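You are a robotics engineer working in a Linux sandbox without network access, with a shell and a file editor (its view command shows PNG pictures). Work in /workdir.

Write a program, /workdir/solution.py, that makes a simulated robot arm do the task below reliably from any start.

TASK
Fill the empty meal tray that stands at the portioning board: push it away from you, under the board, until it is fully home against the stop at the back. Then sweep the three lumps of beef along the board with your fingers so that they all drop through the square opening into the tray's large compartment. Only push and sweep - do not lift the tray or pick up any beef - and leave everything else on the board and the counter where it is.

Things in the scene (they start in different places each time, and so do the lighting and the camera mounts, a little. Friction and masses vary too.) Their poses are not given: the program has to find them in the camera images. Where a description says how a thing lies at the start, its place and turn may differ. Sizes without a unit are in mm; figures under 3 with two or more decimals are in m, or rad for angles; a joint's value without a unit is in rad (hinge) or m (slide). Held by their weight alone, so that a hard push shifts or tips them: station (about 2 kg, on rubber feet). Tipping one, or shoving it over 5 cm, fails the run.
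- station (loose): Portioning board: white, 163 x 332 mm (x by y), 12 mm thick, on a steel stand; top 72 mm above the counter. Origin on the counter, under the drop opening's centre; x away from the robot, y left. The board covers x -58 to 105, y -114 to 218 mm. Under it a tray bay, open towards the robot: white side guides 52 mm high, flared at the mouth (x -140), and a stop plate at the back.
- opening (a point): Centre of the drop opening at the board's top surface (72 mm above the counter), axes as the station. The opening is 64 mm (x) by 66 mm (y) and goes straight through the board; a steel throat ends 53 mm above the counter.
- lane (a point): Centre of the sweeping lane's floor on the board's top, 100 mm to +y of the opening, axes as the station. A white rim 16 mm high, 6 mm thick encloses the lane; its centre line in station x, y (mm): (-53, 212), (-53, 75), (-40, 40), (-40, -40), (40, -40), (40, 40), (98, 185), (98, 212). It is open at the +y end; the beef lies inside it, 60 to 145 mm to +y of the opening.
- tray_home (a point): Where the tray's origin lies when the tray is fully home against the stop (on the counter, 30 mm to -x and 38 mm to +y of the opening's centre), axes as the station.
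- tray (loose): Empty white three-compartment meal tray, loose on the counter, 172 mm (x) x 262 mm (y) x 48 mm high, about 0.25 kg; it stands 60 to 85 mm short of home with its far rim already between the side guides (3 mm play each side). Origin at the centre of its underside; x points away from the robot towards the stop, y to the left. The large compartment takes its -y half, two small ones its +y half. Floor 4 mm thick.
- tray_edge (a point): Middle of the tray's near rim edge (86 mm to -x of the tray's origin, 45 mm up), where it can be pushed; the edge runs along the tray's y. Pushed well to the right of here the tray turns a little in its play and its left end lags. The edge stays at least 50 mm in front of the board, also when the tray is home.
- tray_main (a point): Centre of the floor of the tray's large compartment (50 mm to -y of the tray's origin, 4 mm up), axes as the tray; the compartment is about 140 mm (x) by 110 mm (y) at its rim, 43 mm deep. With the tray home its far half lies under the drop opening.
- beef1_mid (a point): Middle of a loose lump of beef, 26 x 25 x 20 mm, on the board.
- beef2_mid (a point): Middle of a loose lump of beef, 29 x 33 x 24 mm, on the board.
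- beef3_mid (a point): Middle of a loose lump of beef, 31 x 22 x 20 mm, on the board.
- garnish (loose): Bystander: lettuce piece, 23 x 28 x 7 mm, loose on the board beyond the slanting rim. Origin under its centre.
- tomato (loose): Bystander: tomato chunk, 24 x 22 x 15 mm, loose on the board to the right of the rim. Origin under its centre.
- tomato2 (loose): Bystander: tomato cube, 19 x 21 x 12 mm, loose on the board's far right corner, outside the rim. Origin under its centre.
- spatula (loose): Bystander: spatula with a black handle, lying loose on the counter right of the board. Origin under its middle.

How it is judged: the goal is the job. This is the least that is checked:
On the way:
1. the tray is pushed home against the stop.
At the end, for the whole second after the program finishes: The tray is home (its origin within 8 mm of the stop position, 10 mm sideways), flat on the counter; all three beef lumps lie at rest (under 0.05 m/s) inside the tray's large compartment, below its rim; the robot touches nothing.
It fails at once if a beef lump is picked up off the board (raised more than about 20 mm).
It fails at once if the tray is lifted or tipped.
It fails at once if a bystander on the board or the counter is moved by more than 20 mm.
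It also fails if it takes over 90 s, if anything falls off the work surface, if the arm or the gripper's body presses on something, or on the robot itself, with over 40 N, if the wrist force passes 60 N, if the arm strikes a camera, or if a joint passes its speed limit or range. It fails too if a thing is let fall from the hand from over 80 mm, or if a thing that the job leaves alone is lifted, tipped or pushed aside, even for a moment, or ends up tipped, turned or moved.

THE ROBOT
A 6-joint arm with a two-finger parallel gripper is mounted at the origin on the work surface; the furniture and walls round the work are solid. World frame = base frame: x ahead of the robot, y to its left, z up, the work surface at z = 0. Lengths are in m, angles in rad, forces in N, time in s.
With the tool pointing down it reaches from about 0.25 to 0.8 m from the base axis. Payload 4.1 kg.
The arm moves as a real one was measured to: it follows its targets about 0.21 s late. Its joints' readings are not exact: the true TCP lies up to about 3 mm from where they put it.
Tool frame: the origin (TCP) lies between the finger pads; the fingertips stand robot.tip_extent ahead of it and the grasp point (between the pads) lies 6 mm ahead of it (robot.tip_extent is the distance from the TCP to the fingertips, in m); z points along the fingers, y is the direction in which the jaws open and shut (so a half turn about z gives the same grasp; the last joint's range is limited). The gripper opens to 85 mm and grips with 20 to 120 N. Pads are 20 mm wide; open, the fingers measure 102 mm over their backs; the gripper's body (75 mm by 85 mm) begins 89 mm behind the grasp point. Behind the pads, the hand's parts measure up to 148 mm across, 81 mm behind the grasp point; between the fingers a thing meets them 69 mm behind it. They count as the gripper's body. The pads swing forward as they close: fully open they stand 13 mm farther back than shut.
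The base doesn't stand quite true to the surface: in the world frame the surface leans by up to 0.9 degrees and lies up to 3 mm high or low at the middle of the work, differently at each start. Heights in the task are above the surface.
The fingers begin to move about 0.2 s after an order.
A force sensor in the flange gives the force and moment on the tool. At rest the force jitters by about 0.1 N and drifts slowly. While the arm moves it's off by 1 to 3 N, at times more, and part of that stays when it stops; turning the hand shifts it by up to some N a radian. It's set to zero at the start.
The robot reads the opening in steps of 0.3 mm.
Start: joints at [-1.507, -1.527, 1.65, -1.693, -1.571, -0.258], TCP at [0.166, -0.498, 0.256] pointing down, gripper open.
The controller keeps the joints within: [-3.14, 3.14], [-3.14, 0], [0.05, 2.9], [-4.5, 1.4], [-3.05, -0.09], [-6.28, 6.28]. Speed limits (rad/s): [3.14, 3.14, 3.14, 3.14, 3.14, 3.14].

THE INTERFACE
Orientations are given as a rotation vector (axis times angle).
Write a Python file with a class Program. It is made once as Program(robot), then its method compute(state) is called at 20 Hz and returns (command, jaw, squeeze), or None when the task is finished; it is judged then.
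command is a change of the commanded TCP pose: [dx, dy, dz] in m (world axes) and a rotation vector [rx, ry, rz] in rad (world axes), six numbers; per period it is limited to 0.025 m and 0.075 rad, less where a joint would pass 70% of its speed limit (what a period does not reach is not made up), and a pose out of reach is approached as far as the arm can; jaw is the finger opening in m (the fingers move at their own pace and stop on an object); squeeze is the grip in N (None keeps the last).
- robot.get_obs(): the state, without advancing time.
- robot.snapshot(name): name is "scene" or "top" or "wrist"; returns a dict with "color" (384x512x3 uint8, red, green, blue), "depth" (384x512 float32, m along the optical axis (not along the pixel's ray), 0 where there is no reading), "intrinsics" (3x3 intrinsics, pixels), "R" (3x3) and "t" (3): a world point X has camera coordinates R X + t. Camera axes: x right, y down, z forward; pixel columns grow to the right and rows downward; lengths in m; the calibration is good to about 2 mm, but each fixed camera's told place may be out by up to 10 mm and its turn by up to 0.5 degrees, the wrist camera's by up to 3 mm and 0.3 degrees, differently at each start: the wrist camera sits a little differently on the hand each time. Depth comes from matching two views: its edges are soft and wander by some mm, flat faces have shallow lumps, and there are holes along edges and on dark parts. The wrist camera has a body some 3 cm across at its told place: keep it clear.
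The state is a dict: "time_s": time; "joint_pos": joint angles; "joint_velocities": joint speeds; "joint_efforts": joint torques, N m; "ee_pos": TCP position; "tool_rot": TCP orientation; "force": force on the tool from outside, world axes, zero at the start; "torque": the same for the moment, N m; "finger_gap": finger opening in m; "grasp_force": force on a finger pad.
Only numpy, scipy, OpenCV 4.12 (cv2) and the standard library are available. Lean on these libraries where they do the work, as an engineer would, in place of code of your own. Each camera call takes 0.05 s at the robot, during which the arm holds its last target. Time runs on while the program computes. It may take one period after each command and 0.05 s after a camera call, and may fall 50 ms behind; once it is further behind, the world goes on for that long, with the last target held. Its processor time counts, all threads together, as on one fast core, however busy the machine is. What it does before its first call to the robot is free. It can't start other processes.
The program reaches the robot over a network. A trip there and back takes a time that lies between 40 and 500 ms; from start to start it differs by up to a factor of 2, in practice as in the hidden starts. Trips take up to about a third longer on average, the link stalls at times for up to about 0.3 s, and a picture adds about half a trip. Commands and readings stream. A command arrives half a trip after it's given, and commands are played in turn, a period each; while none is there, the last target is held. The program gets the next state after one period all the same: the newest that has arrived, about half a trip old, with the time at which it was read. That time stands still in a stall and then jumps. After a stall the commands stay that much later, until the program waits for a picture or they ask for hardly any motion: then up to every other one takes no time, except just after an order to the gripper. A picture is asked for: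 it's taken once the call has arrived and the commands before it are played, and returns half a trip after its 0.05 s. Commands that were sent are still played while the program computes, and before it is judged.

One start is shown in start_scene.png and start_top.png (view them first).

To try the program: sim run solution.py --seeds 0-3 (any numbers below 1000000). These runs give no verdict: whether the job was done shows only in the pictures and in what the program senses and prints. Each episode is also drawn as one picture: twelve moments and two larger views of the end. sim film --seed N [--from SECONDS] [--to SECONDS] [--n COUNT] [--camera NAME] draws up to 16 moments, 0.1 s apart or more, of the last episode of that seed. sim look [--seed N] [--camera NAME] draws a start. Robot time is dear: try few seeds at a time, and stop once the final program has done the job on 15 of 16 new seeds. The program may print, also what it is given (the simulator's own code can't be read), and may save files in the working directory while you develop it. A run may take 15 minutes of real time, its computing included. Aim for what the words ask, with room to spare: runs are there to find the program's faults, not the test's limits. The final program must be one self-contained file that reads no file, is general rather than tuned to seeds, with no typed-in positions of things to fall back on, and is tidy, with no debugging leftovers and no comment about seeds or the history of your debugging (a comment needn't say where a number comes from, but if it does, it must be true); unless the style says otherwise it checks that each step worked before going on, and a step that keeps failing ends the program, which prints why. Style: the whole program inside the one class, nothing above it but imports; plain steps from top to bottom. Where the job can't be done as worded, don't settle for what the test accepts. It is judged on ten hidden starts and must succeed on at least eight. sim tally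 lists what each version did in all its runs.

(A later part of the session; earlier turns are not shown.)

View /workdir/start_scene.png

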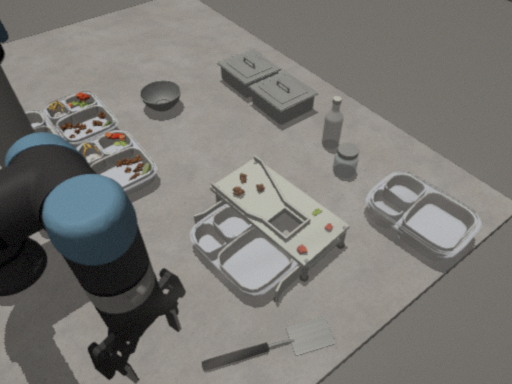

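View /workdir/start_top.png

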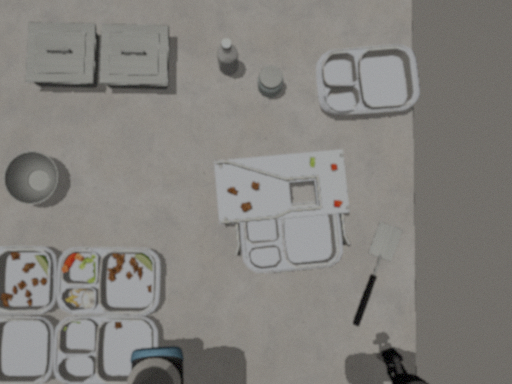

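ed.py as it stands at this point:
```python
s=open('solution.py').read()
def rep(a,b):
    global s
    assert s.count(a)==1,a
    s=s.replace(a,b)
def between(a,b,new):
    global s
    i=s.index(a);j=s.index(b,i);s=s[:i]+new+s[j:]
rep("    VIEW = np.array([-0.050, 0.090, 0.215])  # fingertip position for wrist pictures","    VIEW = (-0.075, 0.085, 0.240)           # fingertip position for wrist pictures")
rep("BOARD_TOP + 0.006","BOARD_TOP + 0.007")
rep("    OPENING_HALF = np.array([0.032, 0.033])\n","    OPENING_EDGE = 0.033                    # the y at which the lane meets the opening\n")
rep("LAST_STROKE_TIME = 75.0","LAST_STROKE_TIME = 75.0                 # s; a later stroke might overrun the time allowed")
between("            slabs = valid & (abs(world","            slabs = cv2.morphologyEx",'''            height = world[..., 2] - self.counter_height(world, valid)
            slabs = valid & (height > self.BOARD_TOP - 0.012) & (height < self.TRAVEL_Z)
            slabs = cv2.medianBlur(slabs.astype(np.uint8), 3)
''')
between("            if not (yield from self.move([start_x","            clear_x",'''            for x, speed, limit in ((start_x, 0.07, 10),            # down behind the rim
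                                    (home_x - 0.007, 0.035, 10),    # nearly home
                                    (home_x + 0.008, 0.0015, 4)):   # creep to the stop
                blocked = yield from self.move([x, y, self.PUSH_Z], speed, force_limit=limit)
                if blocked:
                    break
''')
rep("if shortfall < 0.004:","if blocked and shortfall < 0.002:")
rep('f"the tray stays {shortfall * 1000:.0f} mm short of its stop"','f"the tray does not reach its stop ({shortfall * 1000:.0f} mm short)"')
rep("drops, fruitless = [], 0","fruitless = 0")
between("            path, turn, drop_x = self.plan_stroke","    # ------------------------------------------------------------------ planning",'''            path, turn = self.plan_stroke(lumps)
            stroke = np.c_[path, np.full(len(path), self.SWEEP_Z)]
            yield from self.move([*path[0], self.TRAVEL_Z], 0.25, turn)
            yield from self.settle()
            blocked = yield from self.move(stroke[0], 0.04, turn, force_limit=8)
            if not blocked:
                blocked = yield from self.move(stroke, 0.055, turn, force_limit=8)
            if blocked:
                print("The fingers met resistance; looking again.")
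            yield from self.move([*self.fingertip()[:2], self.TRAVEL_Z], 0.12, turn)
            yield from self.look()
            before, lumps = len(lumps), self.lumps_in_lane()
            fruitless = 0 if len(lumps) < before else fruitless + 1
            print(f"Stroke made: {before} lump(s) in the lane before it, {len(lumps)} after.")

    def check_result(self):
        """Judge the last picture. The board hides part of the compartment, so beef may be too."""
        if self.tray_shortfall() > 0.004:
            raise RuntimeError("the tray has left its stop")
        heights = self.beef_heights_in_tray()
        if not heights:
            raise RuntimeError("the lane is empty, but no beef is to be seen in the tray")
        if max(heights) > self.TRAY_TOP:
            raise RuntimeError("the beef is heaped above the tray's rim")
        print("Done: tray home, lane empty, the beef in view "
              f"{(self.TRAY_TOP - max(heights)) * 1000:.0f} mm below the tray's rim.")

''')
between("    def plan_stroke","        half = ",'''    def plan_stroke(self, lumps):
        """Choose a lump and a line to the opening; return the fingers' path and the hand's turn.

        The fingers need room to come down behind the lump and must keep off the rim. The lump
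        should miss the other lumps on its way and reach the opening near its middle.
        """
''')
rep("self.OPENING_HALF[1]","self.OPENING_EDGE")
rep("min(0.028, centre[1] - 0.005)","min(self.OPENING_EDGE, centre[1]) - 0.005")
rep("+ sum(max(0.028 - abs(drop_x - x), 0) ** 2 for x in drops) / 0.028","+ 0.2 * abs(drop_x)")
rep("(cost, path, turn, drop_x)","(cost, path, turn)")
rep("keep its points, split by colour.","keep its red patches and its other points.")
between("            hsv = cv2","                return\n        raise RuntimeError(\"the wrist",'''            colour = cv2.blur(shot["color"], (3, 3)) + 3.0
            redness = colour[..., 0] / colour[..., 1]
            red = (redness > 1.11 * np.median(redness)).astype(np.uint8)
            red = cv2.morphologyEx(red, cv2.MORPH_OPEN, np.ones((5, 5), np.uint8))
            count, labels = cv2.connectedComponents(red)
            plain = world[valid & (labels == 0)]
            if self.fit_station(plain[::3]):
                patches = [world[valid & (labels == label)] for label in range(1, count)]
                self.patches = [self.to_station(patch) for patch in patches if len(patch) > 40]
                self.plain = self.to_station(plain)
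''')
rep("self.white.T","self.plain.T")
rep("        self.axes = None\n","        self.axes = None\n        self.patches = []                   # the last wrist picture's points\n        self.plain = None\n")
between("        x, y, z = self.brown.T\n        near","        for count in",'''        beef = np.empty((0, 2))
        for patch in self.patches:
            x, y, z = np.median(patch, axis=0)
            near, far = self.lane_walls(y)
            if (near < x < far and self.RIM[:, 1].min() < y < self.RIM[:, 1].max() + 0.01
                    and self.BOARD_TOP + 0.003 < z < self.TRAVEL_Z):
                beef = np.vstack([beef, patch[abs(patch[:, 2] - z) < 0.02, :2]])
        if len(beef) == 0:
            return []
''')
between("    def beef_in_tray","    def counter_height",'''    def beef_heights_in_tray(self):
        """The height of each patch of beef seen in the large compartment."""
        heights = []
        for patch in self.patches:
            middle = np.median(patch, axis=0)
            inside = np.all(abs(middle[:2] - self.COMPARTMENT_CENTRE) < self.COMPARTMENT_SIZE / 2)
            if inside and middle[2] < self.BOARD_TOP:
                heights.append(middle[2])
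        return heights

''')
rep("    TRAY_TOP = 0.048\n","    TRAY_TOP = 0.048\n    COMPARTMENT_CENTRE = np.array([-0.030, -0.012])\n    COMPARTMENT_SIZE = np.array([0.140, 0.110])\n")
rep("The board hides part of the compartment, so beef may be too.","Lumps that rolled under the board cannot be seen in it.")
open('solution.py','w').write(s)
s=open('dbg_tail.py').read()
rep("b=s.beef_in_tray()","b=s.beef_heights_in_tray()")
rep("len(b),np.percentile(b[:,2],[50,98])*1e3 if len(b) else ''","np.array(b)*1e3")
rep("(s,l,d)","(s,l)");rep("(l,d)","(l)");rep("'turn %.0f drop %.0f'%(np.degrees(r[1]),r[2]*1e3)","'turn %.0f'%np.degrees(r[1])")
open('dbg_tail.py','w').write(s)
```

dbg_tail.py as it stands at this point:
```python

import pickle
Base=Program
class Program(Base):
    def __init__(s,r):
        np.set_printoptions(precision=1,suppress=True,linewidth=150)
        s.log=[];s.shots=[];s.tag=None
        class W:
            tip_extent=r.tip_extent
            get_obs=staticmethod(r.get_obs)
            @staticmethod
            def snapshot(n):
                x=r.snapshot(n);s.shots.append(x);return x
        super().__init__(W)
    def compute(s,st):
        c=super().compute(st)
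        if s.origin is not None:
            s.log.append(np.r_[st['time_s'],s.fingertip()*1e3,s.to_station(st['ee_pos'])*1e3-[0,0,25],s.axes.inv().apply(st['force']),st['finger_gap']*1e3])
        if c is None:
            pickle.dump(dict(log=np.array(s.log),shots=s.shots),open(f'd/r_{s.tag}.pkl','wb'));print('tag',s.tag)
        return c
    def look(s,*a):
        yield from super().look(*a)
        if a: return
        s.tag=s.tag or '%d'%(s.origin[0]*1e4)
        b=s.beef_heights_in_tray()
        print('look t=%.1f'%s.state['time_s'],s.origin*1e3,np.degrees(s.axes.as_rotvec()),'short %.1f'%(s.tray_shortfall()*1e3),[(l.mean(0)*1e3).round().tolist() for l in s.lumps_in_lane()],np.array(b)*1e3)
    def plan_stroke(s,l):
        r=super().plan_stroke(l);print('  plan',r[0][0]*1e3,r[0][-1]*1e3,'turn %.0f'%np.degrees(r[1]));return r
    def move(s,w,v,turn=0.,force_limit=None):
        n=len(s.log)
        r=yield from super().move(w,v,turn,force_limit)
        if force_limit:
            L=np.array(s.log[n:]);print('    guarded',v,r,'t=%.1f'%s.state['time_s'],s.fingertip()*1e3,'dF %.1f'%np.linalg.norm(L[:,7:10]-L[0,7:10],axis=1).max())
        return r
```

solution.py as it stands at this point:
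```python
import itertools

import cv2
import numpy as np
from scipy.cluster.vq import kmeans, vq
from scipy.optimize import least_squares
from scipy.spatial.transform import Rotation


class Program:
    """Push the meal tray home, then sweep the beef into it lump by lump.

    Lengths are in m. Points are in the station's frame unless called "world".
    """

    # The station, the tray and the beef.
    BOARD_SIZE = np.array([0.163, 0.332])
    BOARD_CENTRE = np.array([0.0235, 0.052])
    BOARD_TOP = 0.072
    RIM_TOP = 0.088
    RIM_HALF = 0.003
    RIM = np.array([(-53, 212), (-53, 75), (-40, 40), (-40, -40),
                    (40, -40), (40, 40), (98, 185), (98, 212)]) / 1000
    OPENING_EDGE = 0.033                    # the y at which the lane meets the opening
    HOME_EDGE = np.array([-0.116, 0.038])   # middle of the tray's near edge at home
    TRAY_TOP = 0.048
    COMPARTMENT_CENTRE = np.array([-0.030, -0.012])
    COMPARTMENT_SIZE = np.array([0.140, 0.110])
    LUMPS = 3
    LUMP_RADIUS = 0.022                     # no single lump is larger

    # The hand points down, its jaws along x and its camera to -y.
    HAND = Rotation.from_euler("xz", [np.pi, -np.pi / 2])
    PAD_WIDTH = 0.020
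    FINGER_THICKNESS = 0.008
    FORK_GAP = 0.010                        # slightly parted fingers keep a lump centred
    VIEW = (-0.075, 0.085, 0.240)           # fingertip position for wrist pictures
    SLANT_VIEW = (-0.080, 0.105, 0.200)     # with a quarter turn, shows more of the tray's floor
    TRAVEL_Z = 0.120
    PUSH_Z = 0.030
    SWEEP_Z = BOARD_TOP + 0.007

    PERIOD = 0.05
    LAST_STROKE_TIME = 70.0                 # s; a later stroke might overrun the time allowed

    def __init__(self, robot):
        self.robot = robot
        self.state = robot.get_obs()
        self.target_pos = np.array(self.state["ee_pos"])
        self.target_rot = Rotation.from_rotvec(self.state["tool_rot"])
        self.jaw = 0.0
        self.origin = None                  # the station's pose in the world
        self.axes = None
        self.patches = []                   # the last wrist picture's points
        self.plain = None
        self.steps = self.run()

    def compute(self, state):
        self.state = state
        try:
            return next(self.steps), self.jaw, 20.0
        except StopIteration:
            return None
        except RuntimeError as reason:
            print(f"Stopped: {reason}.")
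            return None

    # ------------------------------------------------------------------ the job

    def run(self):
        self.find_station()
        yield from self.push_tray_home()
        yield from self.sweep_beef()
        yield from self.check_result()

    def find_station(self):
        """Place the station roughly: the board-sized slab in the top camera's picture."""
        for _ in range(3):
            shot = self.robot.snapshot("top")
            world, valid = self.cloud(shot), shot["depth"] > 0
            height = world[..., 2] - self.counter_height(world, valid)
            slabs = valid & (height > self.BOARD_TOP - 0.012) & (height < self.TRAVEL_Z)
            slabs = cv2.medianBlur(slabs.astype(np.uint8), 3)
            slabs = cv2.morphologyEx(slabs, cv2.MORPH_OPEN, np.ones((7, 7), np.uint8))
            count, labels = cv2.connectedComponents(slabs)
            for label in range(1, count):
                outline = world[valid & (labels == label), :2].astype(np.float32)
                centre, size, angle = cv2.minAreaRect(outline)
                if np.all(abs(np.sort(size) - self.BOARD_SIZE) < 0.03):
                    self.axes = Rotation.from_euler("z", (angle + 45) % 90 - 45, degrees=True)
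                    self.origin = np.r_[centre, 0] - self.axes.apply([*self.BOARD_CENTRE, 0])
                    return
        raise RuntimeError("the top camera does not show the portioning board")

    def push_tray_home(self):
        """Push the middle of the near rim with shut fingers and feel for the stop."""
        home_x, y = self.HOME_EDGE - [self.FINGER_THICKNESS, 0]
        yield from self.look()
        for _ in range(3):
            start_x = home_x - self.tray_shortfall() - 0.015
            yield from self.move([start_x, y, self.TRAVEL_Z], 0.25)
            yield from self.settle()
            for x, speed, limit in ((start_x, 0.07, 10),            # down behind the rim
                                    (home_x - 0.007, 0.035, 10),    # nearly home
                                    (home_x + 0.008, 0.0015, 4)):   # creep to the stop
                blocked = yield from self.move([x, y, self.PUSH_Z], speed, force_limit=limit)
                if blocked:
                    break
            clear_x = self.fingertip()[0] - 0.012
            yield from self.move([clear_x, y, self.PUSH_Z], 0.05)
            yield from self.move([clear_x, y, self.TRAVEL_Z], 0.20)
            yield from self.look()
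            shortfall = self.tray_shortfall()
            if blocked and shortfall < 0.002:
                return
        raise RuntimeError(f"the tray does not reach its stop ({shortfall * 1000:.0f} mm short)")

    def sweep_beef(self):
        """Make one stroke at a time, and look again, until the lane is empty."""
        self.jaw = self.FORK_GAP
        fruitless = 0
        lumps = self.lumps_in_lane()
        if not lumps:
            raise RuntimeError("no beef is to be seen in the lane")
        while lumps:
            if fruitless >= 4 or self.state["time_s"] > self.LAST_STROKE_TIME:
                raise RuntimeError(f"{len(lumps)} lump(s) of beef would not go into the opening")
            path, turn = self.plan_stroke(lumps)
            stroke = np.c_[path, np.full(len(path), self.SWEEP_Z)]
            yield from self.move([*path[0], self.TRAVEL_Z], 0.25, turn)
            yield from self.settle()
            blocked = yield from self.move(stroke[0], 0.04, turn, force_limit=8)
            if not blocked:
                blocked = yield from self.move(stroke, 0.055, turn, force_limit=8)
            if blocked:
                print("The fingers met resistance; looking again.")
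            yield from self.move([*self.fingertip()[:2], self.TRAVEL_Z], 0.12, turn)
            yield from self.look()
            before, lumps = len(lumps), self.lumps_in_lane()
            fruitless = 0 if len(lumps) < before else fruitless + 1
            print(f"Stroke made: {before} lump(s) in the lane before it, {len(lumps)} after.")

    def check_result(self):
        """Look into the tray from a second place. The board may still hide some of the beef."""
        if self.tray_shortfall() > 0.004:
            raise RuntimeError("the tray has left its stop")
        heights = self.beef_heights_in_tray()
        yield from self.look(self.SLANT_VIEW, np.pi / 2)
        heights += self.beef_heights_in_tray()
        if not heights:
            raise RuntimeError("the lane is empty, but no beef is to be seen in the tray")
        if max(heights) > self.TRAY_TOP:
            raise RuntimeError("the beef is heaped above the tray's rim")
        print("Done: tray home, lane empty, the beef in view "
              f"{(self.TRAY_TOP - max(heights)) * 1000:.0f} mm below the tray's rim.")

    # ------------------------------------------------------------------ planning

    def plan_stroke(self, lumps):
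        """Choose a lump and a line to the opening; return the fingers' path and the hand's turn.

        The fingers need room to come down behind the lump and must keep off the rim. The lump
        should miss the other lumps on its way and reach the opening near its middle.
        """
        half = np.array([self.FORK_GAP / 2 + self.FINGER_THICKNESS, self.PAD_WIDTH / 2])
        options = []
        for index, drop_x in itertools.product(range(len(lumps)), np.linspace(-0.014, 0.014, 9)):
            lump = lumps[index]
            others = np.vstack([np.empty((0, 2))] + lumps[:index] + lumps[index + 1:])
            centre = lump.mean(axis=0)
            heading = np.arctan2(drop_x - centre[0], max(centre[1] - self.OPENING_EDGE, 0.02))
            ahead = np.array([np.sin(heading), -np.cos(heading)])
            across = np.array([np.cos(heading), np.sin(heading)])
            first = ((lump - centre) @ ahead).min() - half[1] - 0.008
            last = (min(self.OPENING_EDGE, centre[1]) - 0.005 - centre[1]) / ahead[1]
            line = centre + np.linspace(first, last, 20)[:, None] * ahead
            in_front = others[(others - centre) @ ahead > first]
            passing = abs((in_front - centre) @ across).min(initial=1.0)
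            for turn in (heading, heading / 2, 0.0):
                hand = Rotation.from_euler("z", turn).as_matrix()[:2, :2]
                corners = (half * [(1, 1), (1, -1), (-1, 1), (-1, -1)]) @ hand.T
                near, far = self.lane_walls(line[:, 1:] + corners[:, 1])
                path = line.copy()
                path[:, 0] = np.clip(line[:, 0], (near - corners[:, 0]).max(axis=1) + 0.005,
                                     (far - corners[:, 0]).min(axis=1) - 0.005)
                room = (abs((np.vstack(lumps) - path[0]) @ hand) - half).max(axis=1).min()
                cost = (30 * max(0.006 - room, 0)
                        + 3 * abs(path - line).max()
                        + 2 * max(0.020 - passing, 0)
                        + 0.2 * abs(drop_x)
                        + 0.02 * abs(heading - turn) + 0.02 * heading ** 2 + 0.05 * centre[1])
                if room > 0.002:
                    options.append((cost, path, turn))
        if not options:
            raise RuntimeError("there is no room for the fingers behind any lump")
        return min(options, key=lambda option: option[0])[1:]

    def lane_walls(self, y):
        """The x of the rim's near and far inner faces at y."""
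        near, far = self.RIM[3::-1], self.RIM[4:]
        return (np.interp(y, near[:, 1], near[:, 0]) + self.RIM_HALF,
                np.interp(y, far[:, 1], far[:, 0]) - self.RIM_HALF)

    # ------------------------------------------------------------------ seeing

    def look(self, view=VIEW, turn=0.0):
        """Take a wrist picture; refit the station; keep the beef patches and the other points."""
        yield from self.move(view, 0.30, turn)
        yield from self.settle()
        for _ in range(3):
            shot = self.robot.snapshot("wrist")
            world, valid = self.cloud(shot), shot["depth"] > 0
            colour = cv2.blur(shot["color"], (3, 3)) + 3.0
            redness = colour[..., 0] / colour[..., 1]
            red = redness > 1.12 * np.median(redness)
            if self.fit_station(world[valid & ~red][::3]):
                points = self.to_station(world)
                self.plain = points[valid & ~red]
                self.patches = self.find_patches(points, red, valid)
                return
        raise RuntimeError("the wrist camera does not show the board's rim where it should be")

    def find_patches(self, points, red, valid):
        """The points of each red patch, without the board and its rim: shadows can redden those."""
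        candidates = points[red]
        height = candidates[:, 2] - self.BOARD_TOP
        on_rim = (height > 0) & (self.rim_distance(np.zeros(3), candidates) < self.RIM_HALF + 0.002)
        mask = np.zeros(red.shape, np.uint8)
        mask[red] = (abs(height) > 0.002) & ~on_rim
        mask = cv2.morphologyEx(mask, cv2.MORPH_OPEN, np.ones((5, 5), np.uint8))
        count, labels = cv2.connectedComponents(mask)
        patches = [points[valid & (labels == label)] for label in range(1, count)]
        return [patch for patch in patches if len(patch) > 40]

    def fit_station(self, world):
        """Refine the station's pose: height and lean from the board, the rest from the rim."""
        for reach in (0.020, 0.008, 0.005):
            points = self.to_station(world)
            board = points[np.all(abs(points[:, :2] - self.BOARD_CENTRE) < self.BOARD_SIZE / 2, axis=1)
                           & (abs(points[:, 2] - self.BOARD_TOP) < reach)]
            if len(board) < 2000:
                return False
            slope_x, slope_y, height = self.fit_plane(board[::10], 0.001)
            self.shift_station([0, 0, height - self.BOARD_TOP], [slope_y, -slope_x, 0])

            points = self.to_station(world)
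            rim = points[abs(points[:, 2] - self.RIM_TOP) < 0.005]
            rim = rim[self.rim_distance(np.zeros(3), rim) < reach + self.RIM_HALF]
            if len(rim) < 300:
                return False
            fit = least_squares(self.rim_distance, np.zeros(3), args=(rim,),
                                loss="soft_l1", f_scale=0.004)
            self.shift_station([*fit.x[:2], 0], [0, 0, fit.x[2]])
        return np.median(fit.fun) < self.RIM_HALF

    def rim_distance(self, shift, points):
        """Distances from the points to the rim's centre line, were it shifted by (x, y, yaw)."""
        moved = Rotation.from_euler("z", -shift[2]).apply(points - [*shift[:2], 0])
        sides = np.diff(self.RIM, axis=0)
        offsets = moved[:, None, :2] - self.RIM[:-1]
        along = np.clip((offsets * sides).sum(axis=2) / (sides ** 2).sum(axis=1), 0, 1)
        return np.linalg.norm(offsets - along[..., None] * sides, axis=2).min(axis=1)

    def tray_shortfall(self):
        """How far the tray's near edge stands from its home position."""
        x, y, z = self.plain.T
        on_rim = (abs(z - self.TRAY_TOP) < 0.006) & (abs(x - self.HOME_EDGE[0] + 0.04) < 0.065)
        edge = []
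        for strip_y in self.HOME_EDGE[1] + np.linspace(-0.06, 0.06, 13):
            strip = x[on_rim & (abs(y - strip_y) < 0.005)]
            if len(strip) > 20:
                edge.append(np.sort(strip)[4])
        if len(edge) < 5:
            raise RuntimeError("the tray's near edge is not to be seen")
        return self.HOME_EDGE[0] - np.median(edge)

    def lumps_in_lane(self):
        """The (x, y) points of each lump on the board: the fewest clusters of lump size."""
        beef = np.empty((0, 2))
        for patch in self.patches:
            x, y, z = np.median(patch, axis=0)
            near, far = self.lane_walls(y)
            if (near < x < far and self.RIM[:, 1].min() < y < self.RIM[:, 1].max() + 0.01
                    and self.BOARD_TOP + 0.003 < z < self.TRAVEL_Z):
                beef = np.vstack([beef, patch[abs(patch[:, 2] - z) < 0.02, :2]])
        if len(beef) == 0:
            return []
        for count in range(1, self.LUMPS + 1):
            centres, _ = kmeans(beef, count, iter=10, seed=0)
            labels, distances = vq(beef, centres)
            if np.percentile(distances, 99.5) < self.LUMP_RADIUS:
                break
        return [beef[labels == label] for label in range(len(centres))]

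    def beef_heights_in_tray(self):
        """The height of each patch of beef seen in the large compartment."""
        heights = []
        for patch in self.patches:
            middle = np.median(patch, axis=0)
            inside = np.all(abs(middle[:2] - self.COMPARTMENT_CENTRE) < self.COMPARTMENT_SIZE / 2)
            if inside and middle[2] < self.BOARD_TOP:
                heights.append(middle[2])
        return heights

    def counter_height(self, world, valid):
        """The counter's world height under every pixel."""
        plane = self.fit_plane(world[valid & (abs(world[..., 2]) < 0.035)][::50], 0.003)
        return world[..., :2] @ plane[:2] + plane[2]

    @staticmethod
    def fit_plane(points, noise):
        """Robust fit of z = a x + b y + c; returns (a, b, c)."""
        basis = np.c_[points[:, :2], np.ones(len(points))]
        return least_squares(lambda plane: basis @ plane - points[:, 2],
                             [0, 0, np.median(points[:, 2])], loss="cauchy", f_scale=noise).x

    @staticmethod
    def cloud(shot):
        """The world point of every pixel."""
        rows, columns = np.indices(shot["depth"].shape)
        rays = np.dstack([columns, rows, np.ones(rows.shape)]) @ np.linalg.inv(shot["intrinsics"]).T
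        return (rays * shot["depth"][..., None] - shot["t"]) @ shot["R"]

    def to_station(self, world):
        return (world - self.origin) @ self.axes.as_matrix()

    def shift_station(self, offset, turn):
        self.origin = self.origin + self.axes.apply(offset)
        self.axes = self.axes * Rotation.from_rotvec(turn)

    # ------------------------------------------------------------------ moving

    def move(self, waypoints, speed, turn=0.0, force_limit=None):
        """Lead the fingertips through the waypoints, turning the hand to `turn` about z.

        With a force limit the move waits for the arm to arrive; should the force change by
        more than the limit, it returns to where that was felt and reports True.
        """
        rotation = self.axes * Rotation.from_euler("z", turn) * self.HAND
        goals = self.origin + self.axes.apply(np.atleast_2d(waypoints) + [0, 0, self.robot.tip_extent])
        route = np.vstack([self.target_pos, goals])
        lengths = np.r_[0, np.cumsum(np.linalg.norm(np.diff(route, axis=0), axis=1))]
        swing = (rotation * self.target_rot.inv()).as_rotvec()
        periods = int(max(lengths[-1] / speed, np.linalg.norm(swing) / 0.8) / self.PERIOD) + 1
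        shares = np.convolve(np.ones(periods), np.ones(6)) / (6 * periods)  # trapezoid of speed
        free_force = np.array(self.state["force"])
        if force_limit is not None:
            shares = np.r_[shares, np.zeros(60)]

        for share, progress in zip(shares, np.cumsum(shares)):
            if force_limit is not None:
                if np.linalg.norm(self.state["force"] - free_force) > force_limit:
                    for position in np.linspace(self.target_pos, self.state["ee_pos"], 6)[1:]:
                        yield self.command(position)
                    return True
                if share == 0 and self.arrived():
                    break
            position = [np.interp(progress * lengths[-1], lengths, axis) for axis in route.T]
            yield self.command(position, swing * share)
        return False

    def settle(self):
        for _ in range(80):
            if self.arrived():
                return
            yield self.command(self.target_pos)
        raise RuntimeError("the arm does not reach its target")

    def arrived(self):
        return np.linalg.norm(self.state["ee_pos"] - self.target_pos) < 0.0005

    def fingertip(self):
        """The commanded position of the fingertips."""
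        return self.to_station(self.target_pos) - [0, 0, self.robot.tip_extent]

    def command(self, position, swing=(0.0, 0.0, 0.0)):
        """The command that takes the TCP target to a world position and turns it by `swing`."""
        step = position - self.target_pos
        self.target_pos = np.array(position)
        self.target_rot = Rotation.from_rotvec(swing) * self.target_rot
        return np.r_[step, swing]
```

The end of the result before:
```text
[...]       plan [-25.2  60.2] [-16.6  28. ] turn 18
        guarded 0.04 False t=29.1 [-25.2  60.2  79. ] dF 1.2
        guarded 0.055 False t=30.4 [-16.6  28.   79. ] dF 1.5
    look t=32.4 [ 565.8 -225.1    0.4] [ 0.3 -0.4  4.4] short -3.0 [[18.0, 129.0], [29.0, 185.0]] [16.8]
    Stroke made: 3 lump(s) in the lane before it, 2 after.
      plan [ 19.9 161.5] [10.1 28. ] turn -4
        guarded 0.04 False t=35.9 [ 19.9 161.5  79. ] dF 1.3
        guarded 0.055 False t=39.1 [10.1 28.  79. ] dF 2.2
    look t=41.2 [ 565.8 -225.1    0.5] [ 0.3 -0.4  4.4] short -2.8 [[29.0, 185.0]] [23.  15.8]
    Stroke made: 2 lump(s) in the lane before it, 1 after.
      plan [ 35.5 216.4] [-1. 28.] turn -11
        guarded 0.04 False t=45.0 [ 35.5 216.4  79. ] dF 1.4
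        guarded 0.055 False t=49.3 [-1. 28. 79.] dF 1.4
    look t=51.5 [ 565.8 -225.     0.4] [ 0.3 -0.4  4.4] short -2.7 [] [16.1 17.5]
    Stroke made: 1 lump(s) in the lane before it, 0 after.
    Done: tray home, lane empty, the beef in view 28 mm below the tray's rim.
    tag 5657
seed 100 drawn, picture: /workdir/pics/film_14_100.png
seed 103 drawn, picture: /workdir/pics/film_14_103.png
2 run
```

```bash
cd /workdir; sim film --seed 100 --from 29 --to 32.2 --n 12 --camera wrist; sim film --seed 103 --from 22.6 --to 24.4 --n 12 --camera wrist; cp $(ls -t pics/part*_100.png|head -1) a.png;  cp $(ls -t pics/part*_103.png|head -1) b.png; python3 -c "
import pickle,numpy as np
np.set_printoptions(precision=1,suppress=True,linewidth=160)
L=pickle.load(open('d/r_5657.pkl','rb'))['log'];print(L[(L[:,0]>23)&(L[:,0]<24.7)])"
```

View /workdir/a.png

View /workdir/b.png

```text
picture: /workdir/pics/part_1_100.png
picture: /workdir/pics/part_2_103.png
[[ 23.  -22.9  73.4  79.  -26.9  91.8  79.   -0.5   1.1  -0.    9.9]
 [ 23.  -22.3  70.8  79.  -26.7  90.7  79.   -0.2   1.5  -0.5   9.9]
 [ 23.1 -21.8  68.2  79.  -26.   87.8  79.    0.1   0.7  -0.3   9.9]
 [ 23.2 -21.2  65.6  79.  -25.4  85.   79.   -0.1   1.   -0.5   9.9]
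 [ 23.2 -20.6  63.   79.  -24.9  82.5  79.    0.2   0.9  -0.5   9.9]
 [ 23.3 -20.   60.4  79.  -24.3  80.   79.   -0.4   0.3  -0.8   9.9]
 [ 23.3 -19.5  57.8  79.  -23.7  77.4  79.   -0.7   0.1  -0.8   9.9]
 [ 23.4 -18.9  55.2  79.  -23.3  75.3  79.   -0.1   0.3  -0.    9.9]
 [ 23.4 -18.3  52.7  79.  -22.6  72.3  79.   -0.1  -0.5  -0.1   9.9]
 [ 23.5 -17.8  50.1  79.  -22.1  69.7  79.    0.    0.6  -0.5   9.9]
 [ 23.5 -17.2  47.5  79.  -21.5  67.1  79.    0.2   0.8  -0.3   9.9]
 [ 23.6 -16.6  44.9  79.  -20.9  64.6  79.    1.2   2.2   0.4   9.9]
 [ 23.6 -17.3  48.4  79.  -20.   62.3  79.1   3.8   6.1   3.4   9.9]
 [ 23.6 -18.   51.8  79.  -19.3  60.3  79.3   4.7   7.2   5.8   9.9]
 [ 23.7 -18.7  55.3  79.1 -18.6  57.6  79.5   2.8   5.1   6.2   9.9]
 [ 23.7 -19.3  58.8  79.1 -18.1  55.4  79.6   3.8   6.    6.7   9.9]
 [ 23.8 -20.   62.3  79.1 -17.9  51.8  79.3  -0.7   0.2  -0.5   9.9]
 [ 23.9 -20.   62.3  80.1 -17.7  50.4  79.1  -0.5  -0.1  -0.    9.9]
 [ 23.9 -20.   62.3  82.  -17.6  50.   79.   -0.2  -0.2   0.1   9.9]
 [ 24.  -20.   62.3  85.  -17.8  51.   79.   -0.5  -0.3  -0.4   9.9]
 [ 24.  -20.   62.3  88.9 -18.1  52.4  79.   -0.9  -0.9  -0.2   9.9]
 [ 24.  -20.   62.3  93.7 -18.5  54.4  79.   -0.3  -0.8   0.2   9.9]
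 [ 24.1 -20.   62.3  99.6 -19.   57.3  79.3   0.7  -0.5  -1.    9.9]
 [ 24.2 -20.   62.3 105.4 -19.4  59.   79.8   0.2  -0.3  -0.2   9.9]
 [ 24.2 -20.   62.3 110.3 -19.6  60.   80.8   0.    0.2  -0.8   9.9]
 [ 24.3 -20.   62.3 114.2 -19.8  61.   82.9  -0.5   0.1  -1.4   9.9]
 [ 24.3 -20.   62.3 117.1 -19.9  61.4  85.   -0.3   0.3  -1.6   9.9]
 [ 24.4 -20.   62.3 119.  -19.9  61.8  89.   -0.6  -0.3  -1.2   9.9]
 [ 24.4 -20.   62.3 120.  -19.9  61.9  93.2  -0.   -0.7  -0.9   9.9]
 [ 24.4 -21.   62.7 122.2 -19.9  62.   95.5  -0.2   0.   -1.1   9.9]
 [ 24.5 -23.1  63.6 126.7 -19.9  62.1 102.4   0.3  -0.1  -0.8   9.9]
 [ 24.6 -26.1  64.8 133.3 -19.8  62.1 106.7  -0.5  -0.6  -0.6   9.9]
 [ 24.6 -30.2  66.5 142.2 -19.8  62.1 108.6   0.3  -0.4  -0.7   9.9]
 [ 24.6 -35.3  68.6 153.3 -19.9  62.1 113.    0.   -0.4  -0.8   9.9]
 [ 24.7 -41.4  71.1 166.7 -20.   62.2 115.3   0.1   0.2  -0.8   9.9]]
```

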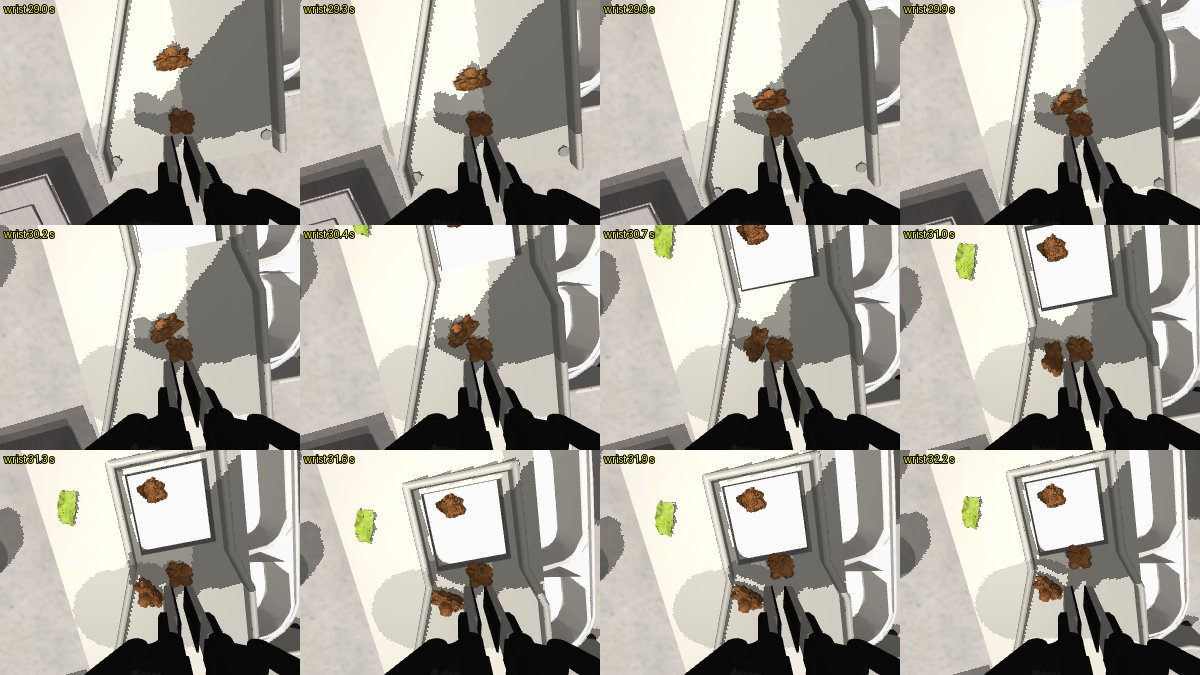

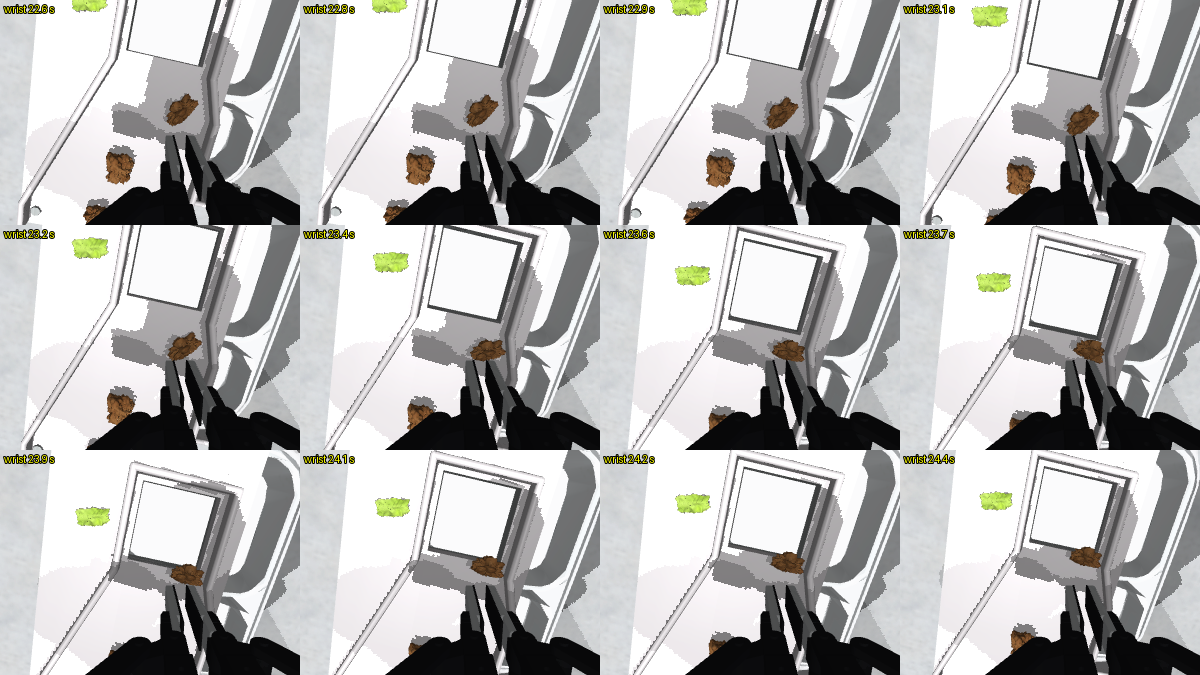

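```bash
cd /workdir; cat > ed3.py <<'E'
exec(open('ed.py').read().split('rep("    VIEW')[0])
rep("from scipy.spatial.transform","from scipy.spatial import KDTree\nfrom scipy.spatial.transform")
between("            path, turn = self.plan_stroke","            yield from self.look()\n            before",'''            path, turns = self.plan_stroke(lumps)
            stroke = np.c_[path, np.full(len(path), self.SWEEP_Z)]
            yield from self.move([*path[0], self.TRAVEL_Z], 0.25, turns[0])
            yield from self.settle()
            blocked = yield from self.move(stroke[0], 0.045, turns[0], force_limit=6)
            if not blocked:
                blocked = yield from self.move(stroke, 0.05, turns, force_limit=6)
            if blocked:
                print("The fingers met resistance; looking again.")
            yield from self.move([*self.fingertip()[:2], self.TRAVEL_Z], 0.12, self.hand_turn())
''')
between("    def plan_stroke","    def lane_walls",'''    def plan_stroke(self, lumps):
        """Try a fan of curves from every lump to the opening; return the best path and turns."""
        options = []
        for index, lump in enumerate(lumps):
            others = KDTree(np.vstack([np.empty((0, 2))] + lumps[:index] + lumps[index + 1:]))
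            for heading, lead, end_x in itertools.product(
                    np.radians([-60, -48, -36, -27, -18, -9, 0, 6, 12, 18, 26, 36, 48]),
                    (0.2, 0.45), (-0.012, 0.0, 0.012)):
                options.append(self.rate_stroke(lump, others, heading, lead, end_x))
        cost, path, turns = min(options, key=lambda option: option[0])
        if np.isinf(cost):
            raise RuntimeError("there is no room for the fingers behind any lump")
        return path, turns

    def rate_stroke(self, lump, others, heading, lead, end_x):
        """Cost, finger path and hand turns for steering a lump along one Bezier curve.

        The curve sets out at `heading` (0 is -y), towards a control point `lead` of the way
        along, and ends over the opening at `end_x`.
        """
        centre = lump.mean(axis=0)
        radius = np.linalg.norm(lump - centre, axis=1).max()
        end = np.array([end_x, np.clip(centre[1] - 0.03, -0.02, 0.008)])
        outset = np.array([np.sin(heading), -np.cos(heading)])
        control = centre + lead * np.linalg.norm(end - centre) * outset
        curve = BPoly(np.array([centre, control, end])[:, None], [0, 1])
        samples = np.r_[0, np.linspace(0, 1, 20)]
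        track, ahead = curve(samples), curve(samples, nu=1)
        ahead /= np.linalg.norm(ahead, axis=1, keepdims=True)
        across = np.c_[-ahead[:, 1], ahead[:, 0]]
        turns = np.arctan2(ahead[:, 0], -ahead[:, 1])

        # The fingers come down a little behind the lump, then follow it, held off the rim.
        wanted = track + (((lump - centre) @ outset).min() - self.PAD_WIDTH / 2) * ahead
        wanted[0] -= 0.007 * outset
        grid = np.array(list(itertools.product((-1, -0.5, 0, 0.5, 1), (-1, 0, 1))))
        footprint = (grid[:, :1] * (self.FORK_GAP / 2 + self.FINGER_THICKNESS) * across[:, None]
                     + grid[:, 1:] * self.PAD_WIDTH / 2 * ahead[:, None])
        near, far = self.lane_walls(wanted[:, 1:] + footprint[..., 1])
        path = wanted.copy()
        path[:, 0] = np.clip(wanted[:, 0], (near - footprint[..., 0]).max(axis=1) + 0.004,
                             (far - footprint[..., 0]).min(axis=1) - 0.004)

        fingers = path[:, None] + footprint
        finger_room = others.query(fingers, distance_upper_bound=0.02)[0].min(axis=1)
        if min(finger_room[0], cdist(fingers[0], lump).min()) < 0.003:
            return np.inf, path, turns
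        lump_room = others.query(track[3:])[0].min() - radius
        rim_room = (self.rim_distance(np.zeros(3), np.c_[track, np.zeros(len(track))])
                    - self.RIM_HALF - radius)
        cost = (10 * max(0.008 - finger_room.min(), 0)
                + 10 * max(0.010 - lump_room, 0)
                + 4 * np.maximum(0.016 - rim_room, 0).mean()
                + 3 * abs(path - wanted).max()
                + 0.012 * np.ptp(turns) + 0.1 * abs(end_x) + 0.1 * centre[1])
        return cost, path, turns

''')
rep("from scipy.optimize","from scipy.interpolate import BPoly\nfrom scipy.optimize")
rep("from scipy.spatial.transform import Rotation","from scipy.spatial.distance import cdist\nfrom scipy.spatial.transform import Rotation, Slerp")
between("    def move(self","    def settle",'''    def move(self, waypoints, speed, turns=0.0, force_limit=None):
        """Lead the fingertips through the waypoints, the hand turned about z as given for each.

        With a force limit the move waits for the arm to arrive; should the force change by
        more than the limit, it returns to where that was felt and reports True.
        """
        goals = np.atleast_2d(waypoints) + [0, 0, self.robot.tip_extent]
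        route = np.vstack([self.target_pos, self.origin + self.axes.apply(goals)])
        hands = self.axes * Rotation.from_rotvec(np.outer(turns, [0, 0, 1])) * self.HAND
        hands = Rotation.concatenate([self.target_rot, hands])
        durations = np.maximum(np.linalg.norm(np.diff(route, axis=0), axis=1) / speed,
                               (hands[1:] * hands[:-1].inv()).magnitude() / self.TURN_SPEED)
        times = np.r_[0, np.cumsum(durations + 1e-6)]
        hand_at = Slerp(times, hands)
        pace = np.convolve(np.ones(int(times[-1] / self.PERIOD) + 1), np.ones(6))  # a trapezoid
        if force_limit is not None:
            pace = np.r_[pace, np.zeros(60)]
        free_force = np.array(self.state["force"])

        for rate, time in zip(pace, np.cumsum(pace) / pace.sum() * times[-1]):
            if force_limit is not None:
                if np.linalg.norm(self.state["force"] - free_force) > force_limit:
                    for position in np.linspace(self.target_pos, self.state["ee_pos"], 4)[1:]:
                        yield self.command(position, self.target_rot)
                    return True
                if rate == 0 and self.arrived():
                    break
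            position = np.array([np.interp(time, times, axis) for axis in route.T])
            yield self.command(position, hand_at(time))
        return False

''')
rep("self.command(self.target_pos)","self.command(self.target_pos, self.target_rot)")
rep("    PERIOD = 0.05\n","    PERIOD = 0.05                           # s\n    TURN_SPEED = 0.8                        # rad/s\n")
s=s[:s.index("    def command")]+'''    def hand_turn(self):
        """The commanded turn of the hand about z."""
        return (self.axes.inv() * self.target_rot * self.HAND.inv()).as_rotvec()[2]

    def command(self, position, rotation):
        """The command that takes the TCP's target to a world pose."""
        step = np.r_[position - self.target_pos, (rotation * self.target_rot.inv()).as_rotvec()]
        self.target_pos, self.target_rot = position, rotation
        return step
'''
open('solution.py','w').write(s)
s=open('dbg_tail.py').read()
rep("'turn %.0f'%np.degrees(r[1])","np.degrees(r[1][[0,-1]])")
open('dbg_tail.py','w').write(s)
E
python3 ed3.py; cat > off2.py <<'E'
import numpy as np,cv2,time
from solution import Program
p=Program.__new__(Program)
a=np.linspace(0,6.28,60);disc=np.vstack([r*np.c_[np.cos(a),np.sin(a)] for r in np.linspace(.002,.015,8)])
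px=lambda q:np.c_[(.11-q[:,0])*2000,(q[:,1]+.05)*2000].round().astype('i4')
ims=[]
for C in ([(27,171),(25,120),(4,59)],[(-22,68),(18,128),(29,184)],[(0,60),(0,105),(0,150)],[(-25,80),(-25,125),(-25,170)],[(20,65),(35,108),(50,150)],[(-20,70),(22,80),(0,118)],[(-20,141),(-4,65),(18,109)],[(-24,135),(35,166),(-14,78)]):
    im=np.full((600,360,3),255,'u1');cv2.polylines(im,[px(p.RIM)],False,(150,150,150),12)
    L=[np.array(c)/1e3+disc for c in C]
    for l in L:cv2.circle(im,px(l.mean(0)[None])[0].tolist(),30,(40,80,130),2)
    for col in ((0,0,255),(0,160,0),(255,0,0)):
        t=time.time();path,turns=p.plan_stroke(L);t=time.time()-t
        cv2.polylines(im,[px(path)],False,col,2)
        for k in (0,7,14,20):
            h=turns[k];R=np.array([[np.cos(h),np.sin(h)],[-np.sin(h),np.cos(h)]])
            cv2.polylines(im,[px(path[k]+np.array([(1,1),(1,-1),(-1,-1),(-1,1)])*[.013,.01]@R)],True,col)
        q=path[1]+.025*np.array([np.sin(turns[0]),-np.cos(turns[0])])
        L.pop(int(np.argmin([np.linalg.norm(l.mean(0)-q) for l in L])));print(round(t,2),np.degrees(turns[[0,-1]]).round(),end=' ')
    print();ims.append(im)
cv2.imwrite('m.png',np.vstack([np.hstack(ims[:4]),np.hstack(ims[4:])]))
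E
python3 off2.py
```

View /workdir/m.png

```text
0.27 [12. -9.] 0.13 [-60.  13.] 0.05 [ -9. -10.] 
0.16 [18. 22.] 0.12 [-60.   2.] 0.06 [ -9. -10.] 
0.18 [-48.  10.] 0.12 [-60.  27.] 0.06 [ 0. -0.] 
0.17 [-48.  30.] 0.11 [-48.  23.] 0.04 [12.  6.] 
0.14 [ 26. -40.] 0.08 [ 26. -35.] 0.03 [-27. -21.] 
0.14 [26. 28.] 0.09 [-27. -24.] 0.05 [ 0. -0.] 
0.16 [36. 11.] 0.08 [ -9. -10.] 0.03 [6. 9.] 
0.15 [-36.  31.] 0.09 [12. 10.] 0.04 [-18. -11.]
```

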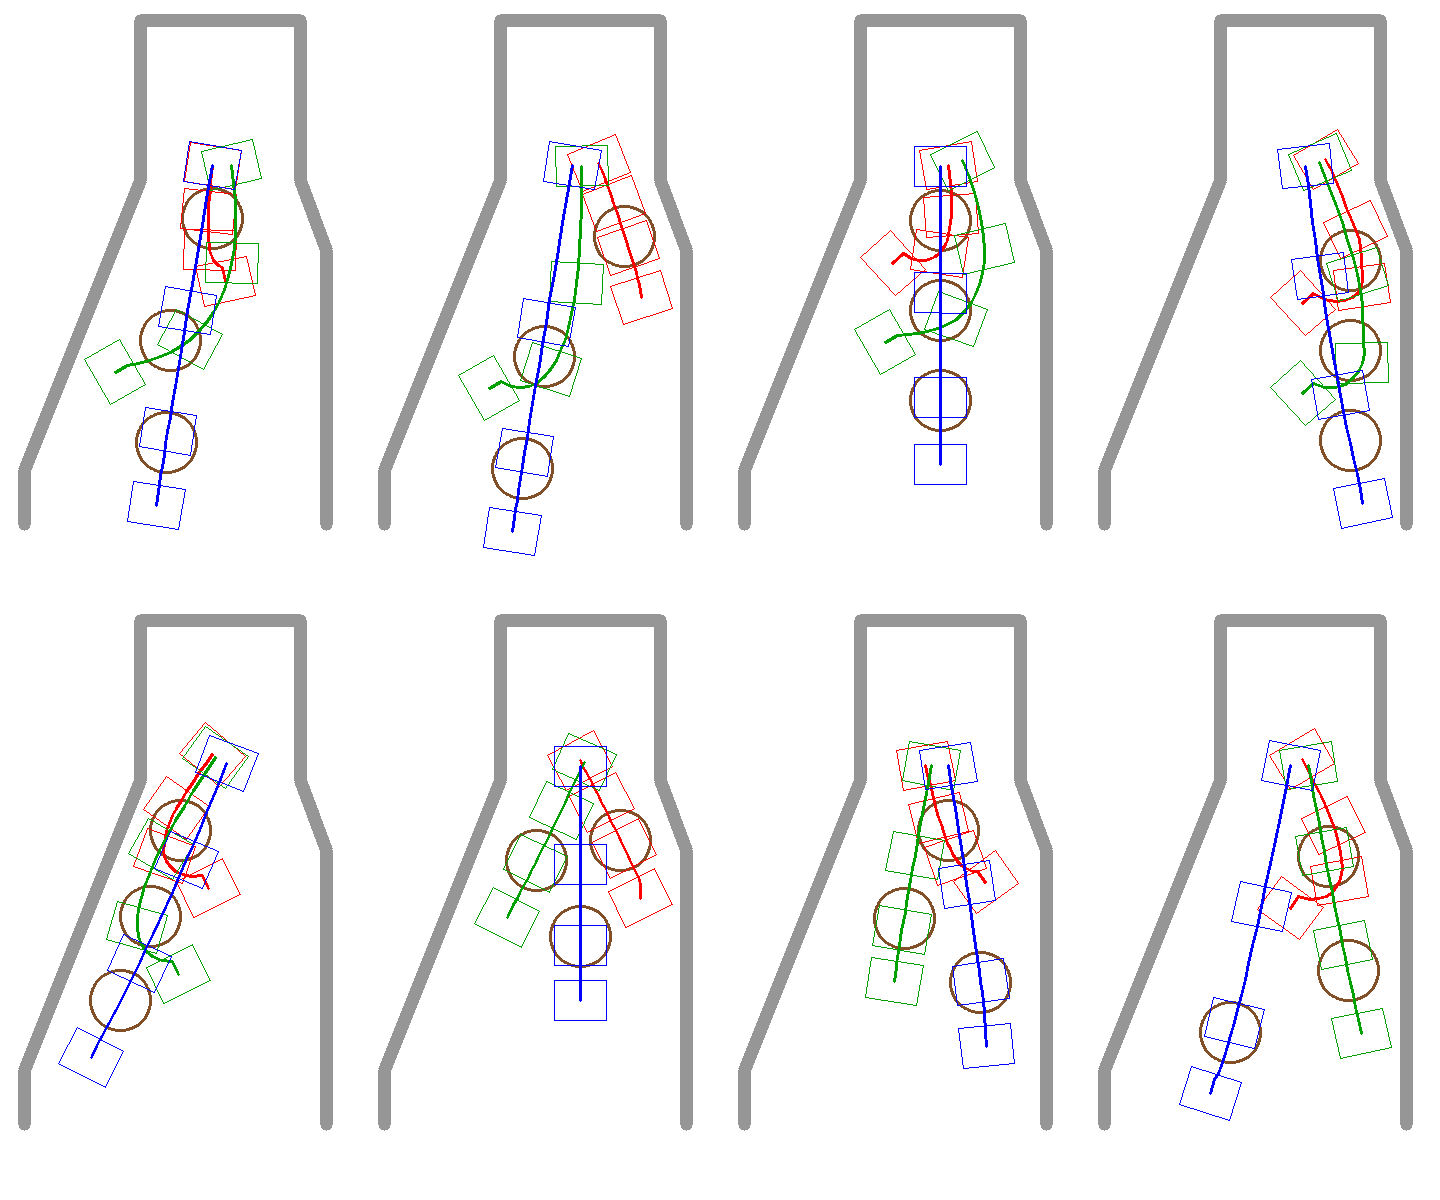

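```bash
cd /workdir; cat > ed4.py <<'E'
exec(open('ed.py').read().split('rep("    VIEW')[0])
rep('''                if np.linalg.norm(self.state["force"] - free_force) > force_limit:''','''                drift = self.FORCE_DRIFT * (self.target_rot * hands[0].inv()).magnitude()
                if np.linalg.norm(self.state["force"] - free_force) > force_limit + drift:''')
rep("# rad/s\n","# rad/s\n    FORCE_DRIFT = 4.0                       # N/rad; turning the hand shifts the force reading\n")
open('solution.py','w').write(s)
E
python3 ed4.py; cat solution.py dbg_tail.py > dev.py; sim run dev.py --seeds 100,103;  sim film --seed 100 --from 28.5 --to 33 --n 12 --camera wrist;  cp $(ls -t pics/part*_100.png|head -1) a.png
```

View /workdir/a.png

```text
seed 100: ran (47.81 s, 0.28 s of it while the program computed)
  peaks (forces smoothed over 0.04 s; joint_speed as a share of its limit): {'wrist_N': 5.92, 'joint_speed': 0.28}
  printed:
    look t=3.0 [ 669.8 -162.     0.3] [ 0.1  0.5 -6.8] short 60.0 [[4.0, 59.0], [27.0, 171.0], [25.0, 120.0]] []
        guarded 0.07 False t=6.8 [-199.   38.   30.] dF 1.5
        guarded 0.035 False t=9.4 [-131.   38.   30.] dF 1.7
        guarded 0.0015 True t=15.0 [-123.6   38.1   30. ] dF 5.3
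    look t=17.6 [ 669.6 -161.6    0.3] [ 0.1  0.4 -6.9] short -2.3 [[25.0, 120.0], [4.0, 59.0], [27.0, 171.0]] []
      plan [ 3.6 90.2] [ 2.1 32.1] [ 0. -5.]
        guarded 0.045 False t=20.9 [ 3.6 90.2 79. ] dF 1.1
        guarded 0.05 False t=22.8 [ 2.1 32.1 79. ] dF 1.3
    look t=24.8 [ 669.7 -161.8    0.2] [ 0.1  0.5 -6.8] short -2.2 [[27.0, 172.0], [25.0, 121.0]] [21.7]
    Stroke made: 3 lump(s) in the lane before it, 2 after.
      plan [ 49.9 143.1] [-4.6 34.3] [-48.  10.]
        guarded 0.045 False t=28.5 [ 49.9 143.1  79. ] dF 1.4
        guarded 0.05 False t=31.8 [-4.6 34.3 79. ] dF 3.5
    look t=33.8 [ 669.8 -161.7    0.2] [ 0.1  0.5 -6.8] short -2.2 [[27.0, 172.0]] [21.6 17.4]
    Stroke made: 2 lump(s) in the lane before it, 1 after.
      plan [ 31.8 201.8] [ 3.9 31.2] [-9.  -9.5]
        guarded 0.045 False t=37.2 [ 31.8 201.8  79. ] dF 1.3
        guarded 0.05 False t=41.4 [ 3.9 31.2 79. ] dF 1.9
    look t=43.5 [ 669.7 -161.6    0.2] [ 0.1  0.5 -6.8] short -2.1 [] [22.  17.5 18.3]
    Stroke made: 1 lump(s) in the lane before it, 0 after.
    Done: tray home, lane empty, the beef in view 26 mm below the tray's rim.
    tag 6697
seed 103: ran (50.21 s, 0.19 s of it while the program computed)
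  peaks (forces smoothed over 0.04 s; joint_speed as a share of its limit): {'wrist_N': 7.46, 'joint_speed': 0.25}
  printed:
    look t=2.8 [ 565.7 -223.8    0.4] [ 0.3 -0.5  4.3] short 61.9 [[-22.0, 68.0], [18.0, 128.0], [29.0, 184.0]] []
        guarded 0.07 False t=6.9 [-200.9   38.    30. ] dF 1.2
        guarded 0.035 False t=9.6 [-131.   38.   30.] dF 2.0
        guarded 0.0015 True t=16.2 [-122.3   38.1   29.9] dF 5.6
    look t=18.9 [ 565.8 -225.1    0.4] [ 0.3 -0.4  4.4] short -2.7 [[-22.0, 69.0], [18.0, 129.0], [29.0, 185.0]] []
      plan [  3.2 158.4] [ 7.  32.6] [ 26.  -15.9]
        guarded 0.045 False t=22.4 [  3.2 158.4  79. ] dF 1.5
        guarded 0.05 False t=26.0 [ 7.  32.6 79. ] dF 2.4
    look t=28.0 [ 565.8 -225.     0.5] [ 0.3 -0.4  4.3] short -2.8 [[-22.0, 69.0], [29.0, 185.0]] [23.3]
    Stroke made: 3 lump(s) in the lane before it, 2 after.
      plan [ 26.1 214.8] [ 5.2 30.2] [  6.  -13.1]
        guarded 0.045 False t=31.6 [ 26.1 214.8  79. ] dF 1.7
        guarded 0.05 False t=36.1 [ 5.2 30.2 79. ] dF 1.7
    look t=38.2 [ 565.7 -225.1    0.5] [ 0.3 -0.4  4.4] short -3.1 [[-22.0, 69.0]] [22.2 18.4]
    Stroke made: 2 lump(s) in the lane before it, 1 after.
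      plan [-30.5  95.4] [-7.7 27.7] [18.  21.2]
        guarded 0.045 False t=41.4 [-30.5  95.4  79. ] dF 1.3
        guarded 0.05 False t=43.5 [-7.7 27.7 79. ] dF 1.4
    look t=45.6 [ 565.9 -225.1    0.5] [ 0.3 -0.4  4.4] short -2.4 [] [22.6 18.8]
    Stroke made: 1 lump(s) in the lane before it, 0 after.
    Done: tray home, lane empty, the beef in view 25 mm below the tray's rim.
    tag 5657
seed 100 drawn, picture: /workdir/pics/film_16_100.png
seed 103 drawn, picture: /workdir/pics/film_16_103.png
2 run
picture: /workdir/pics/part_3_100.png
```

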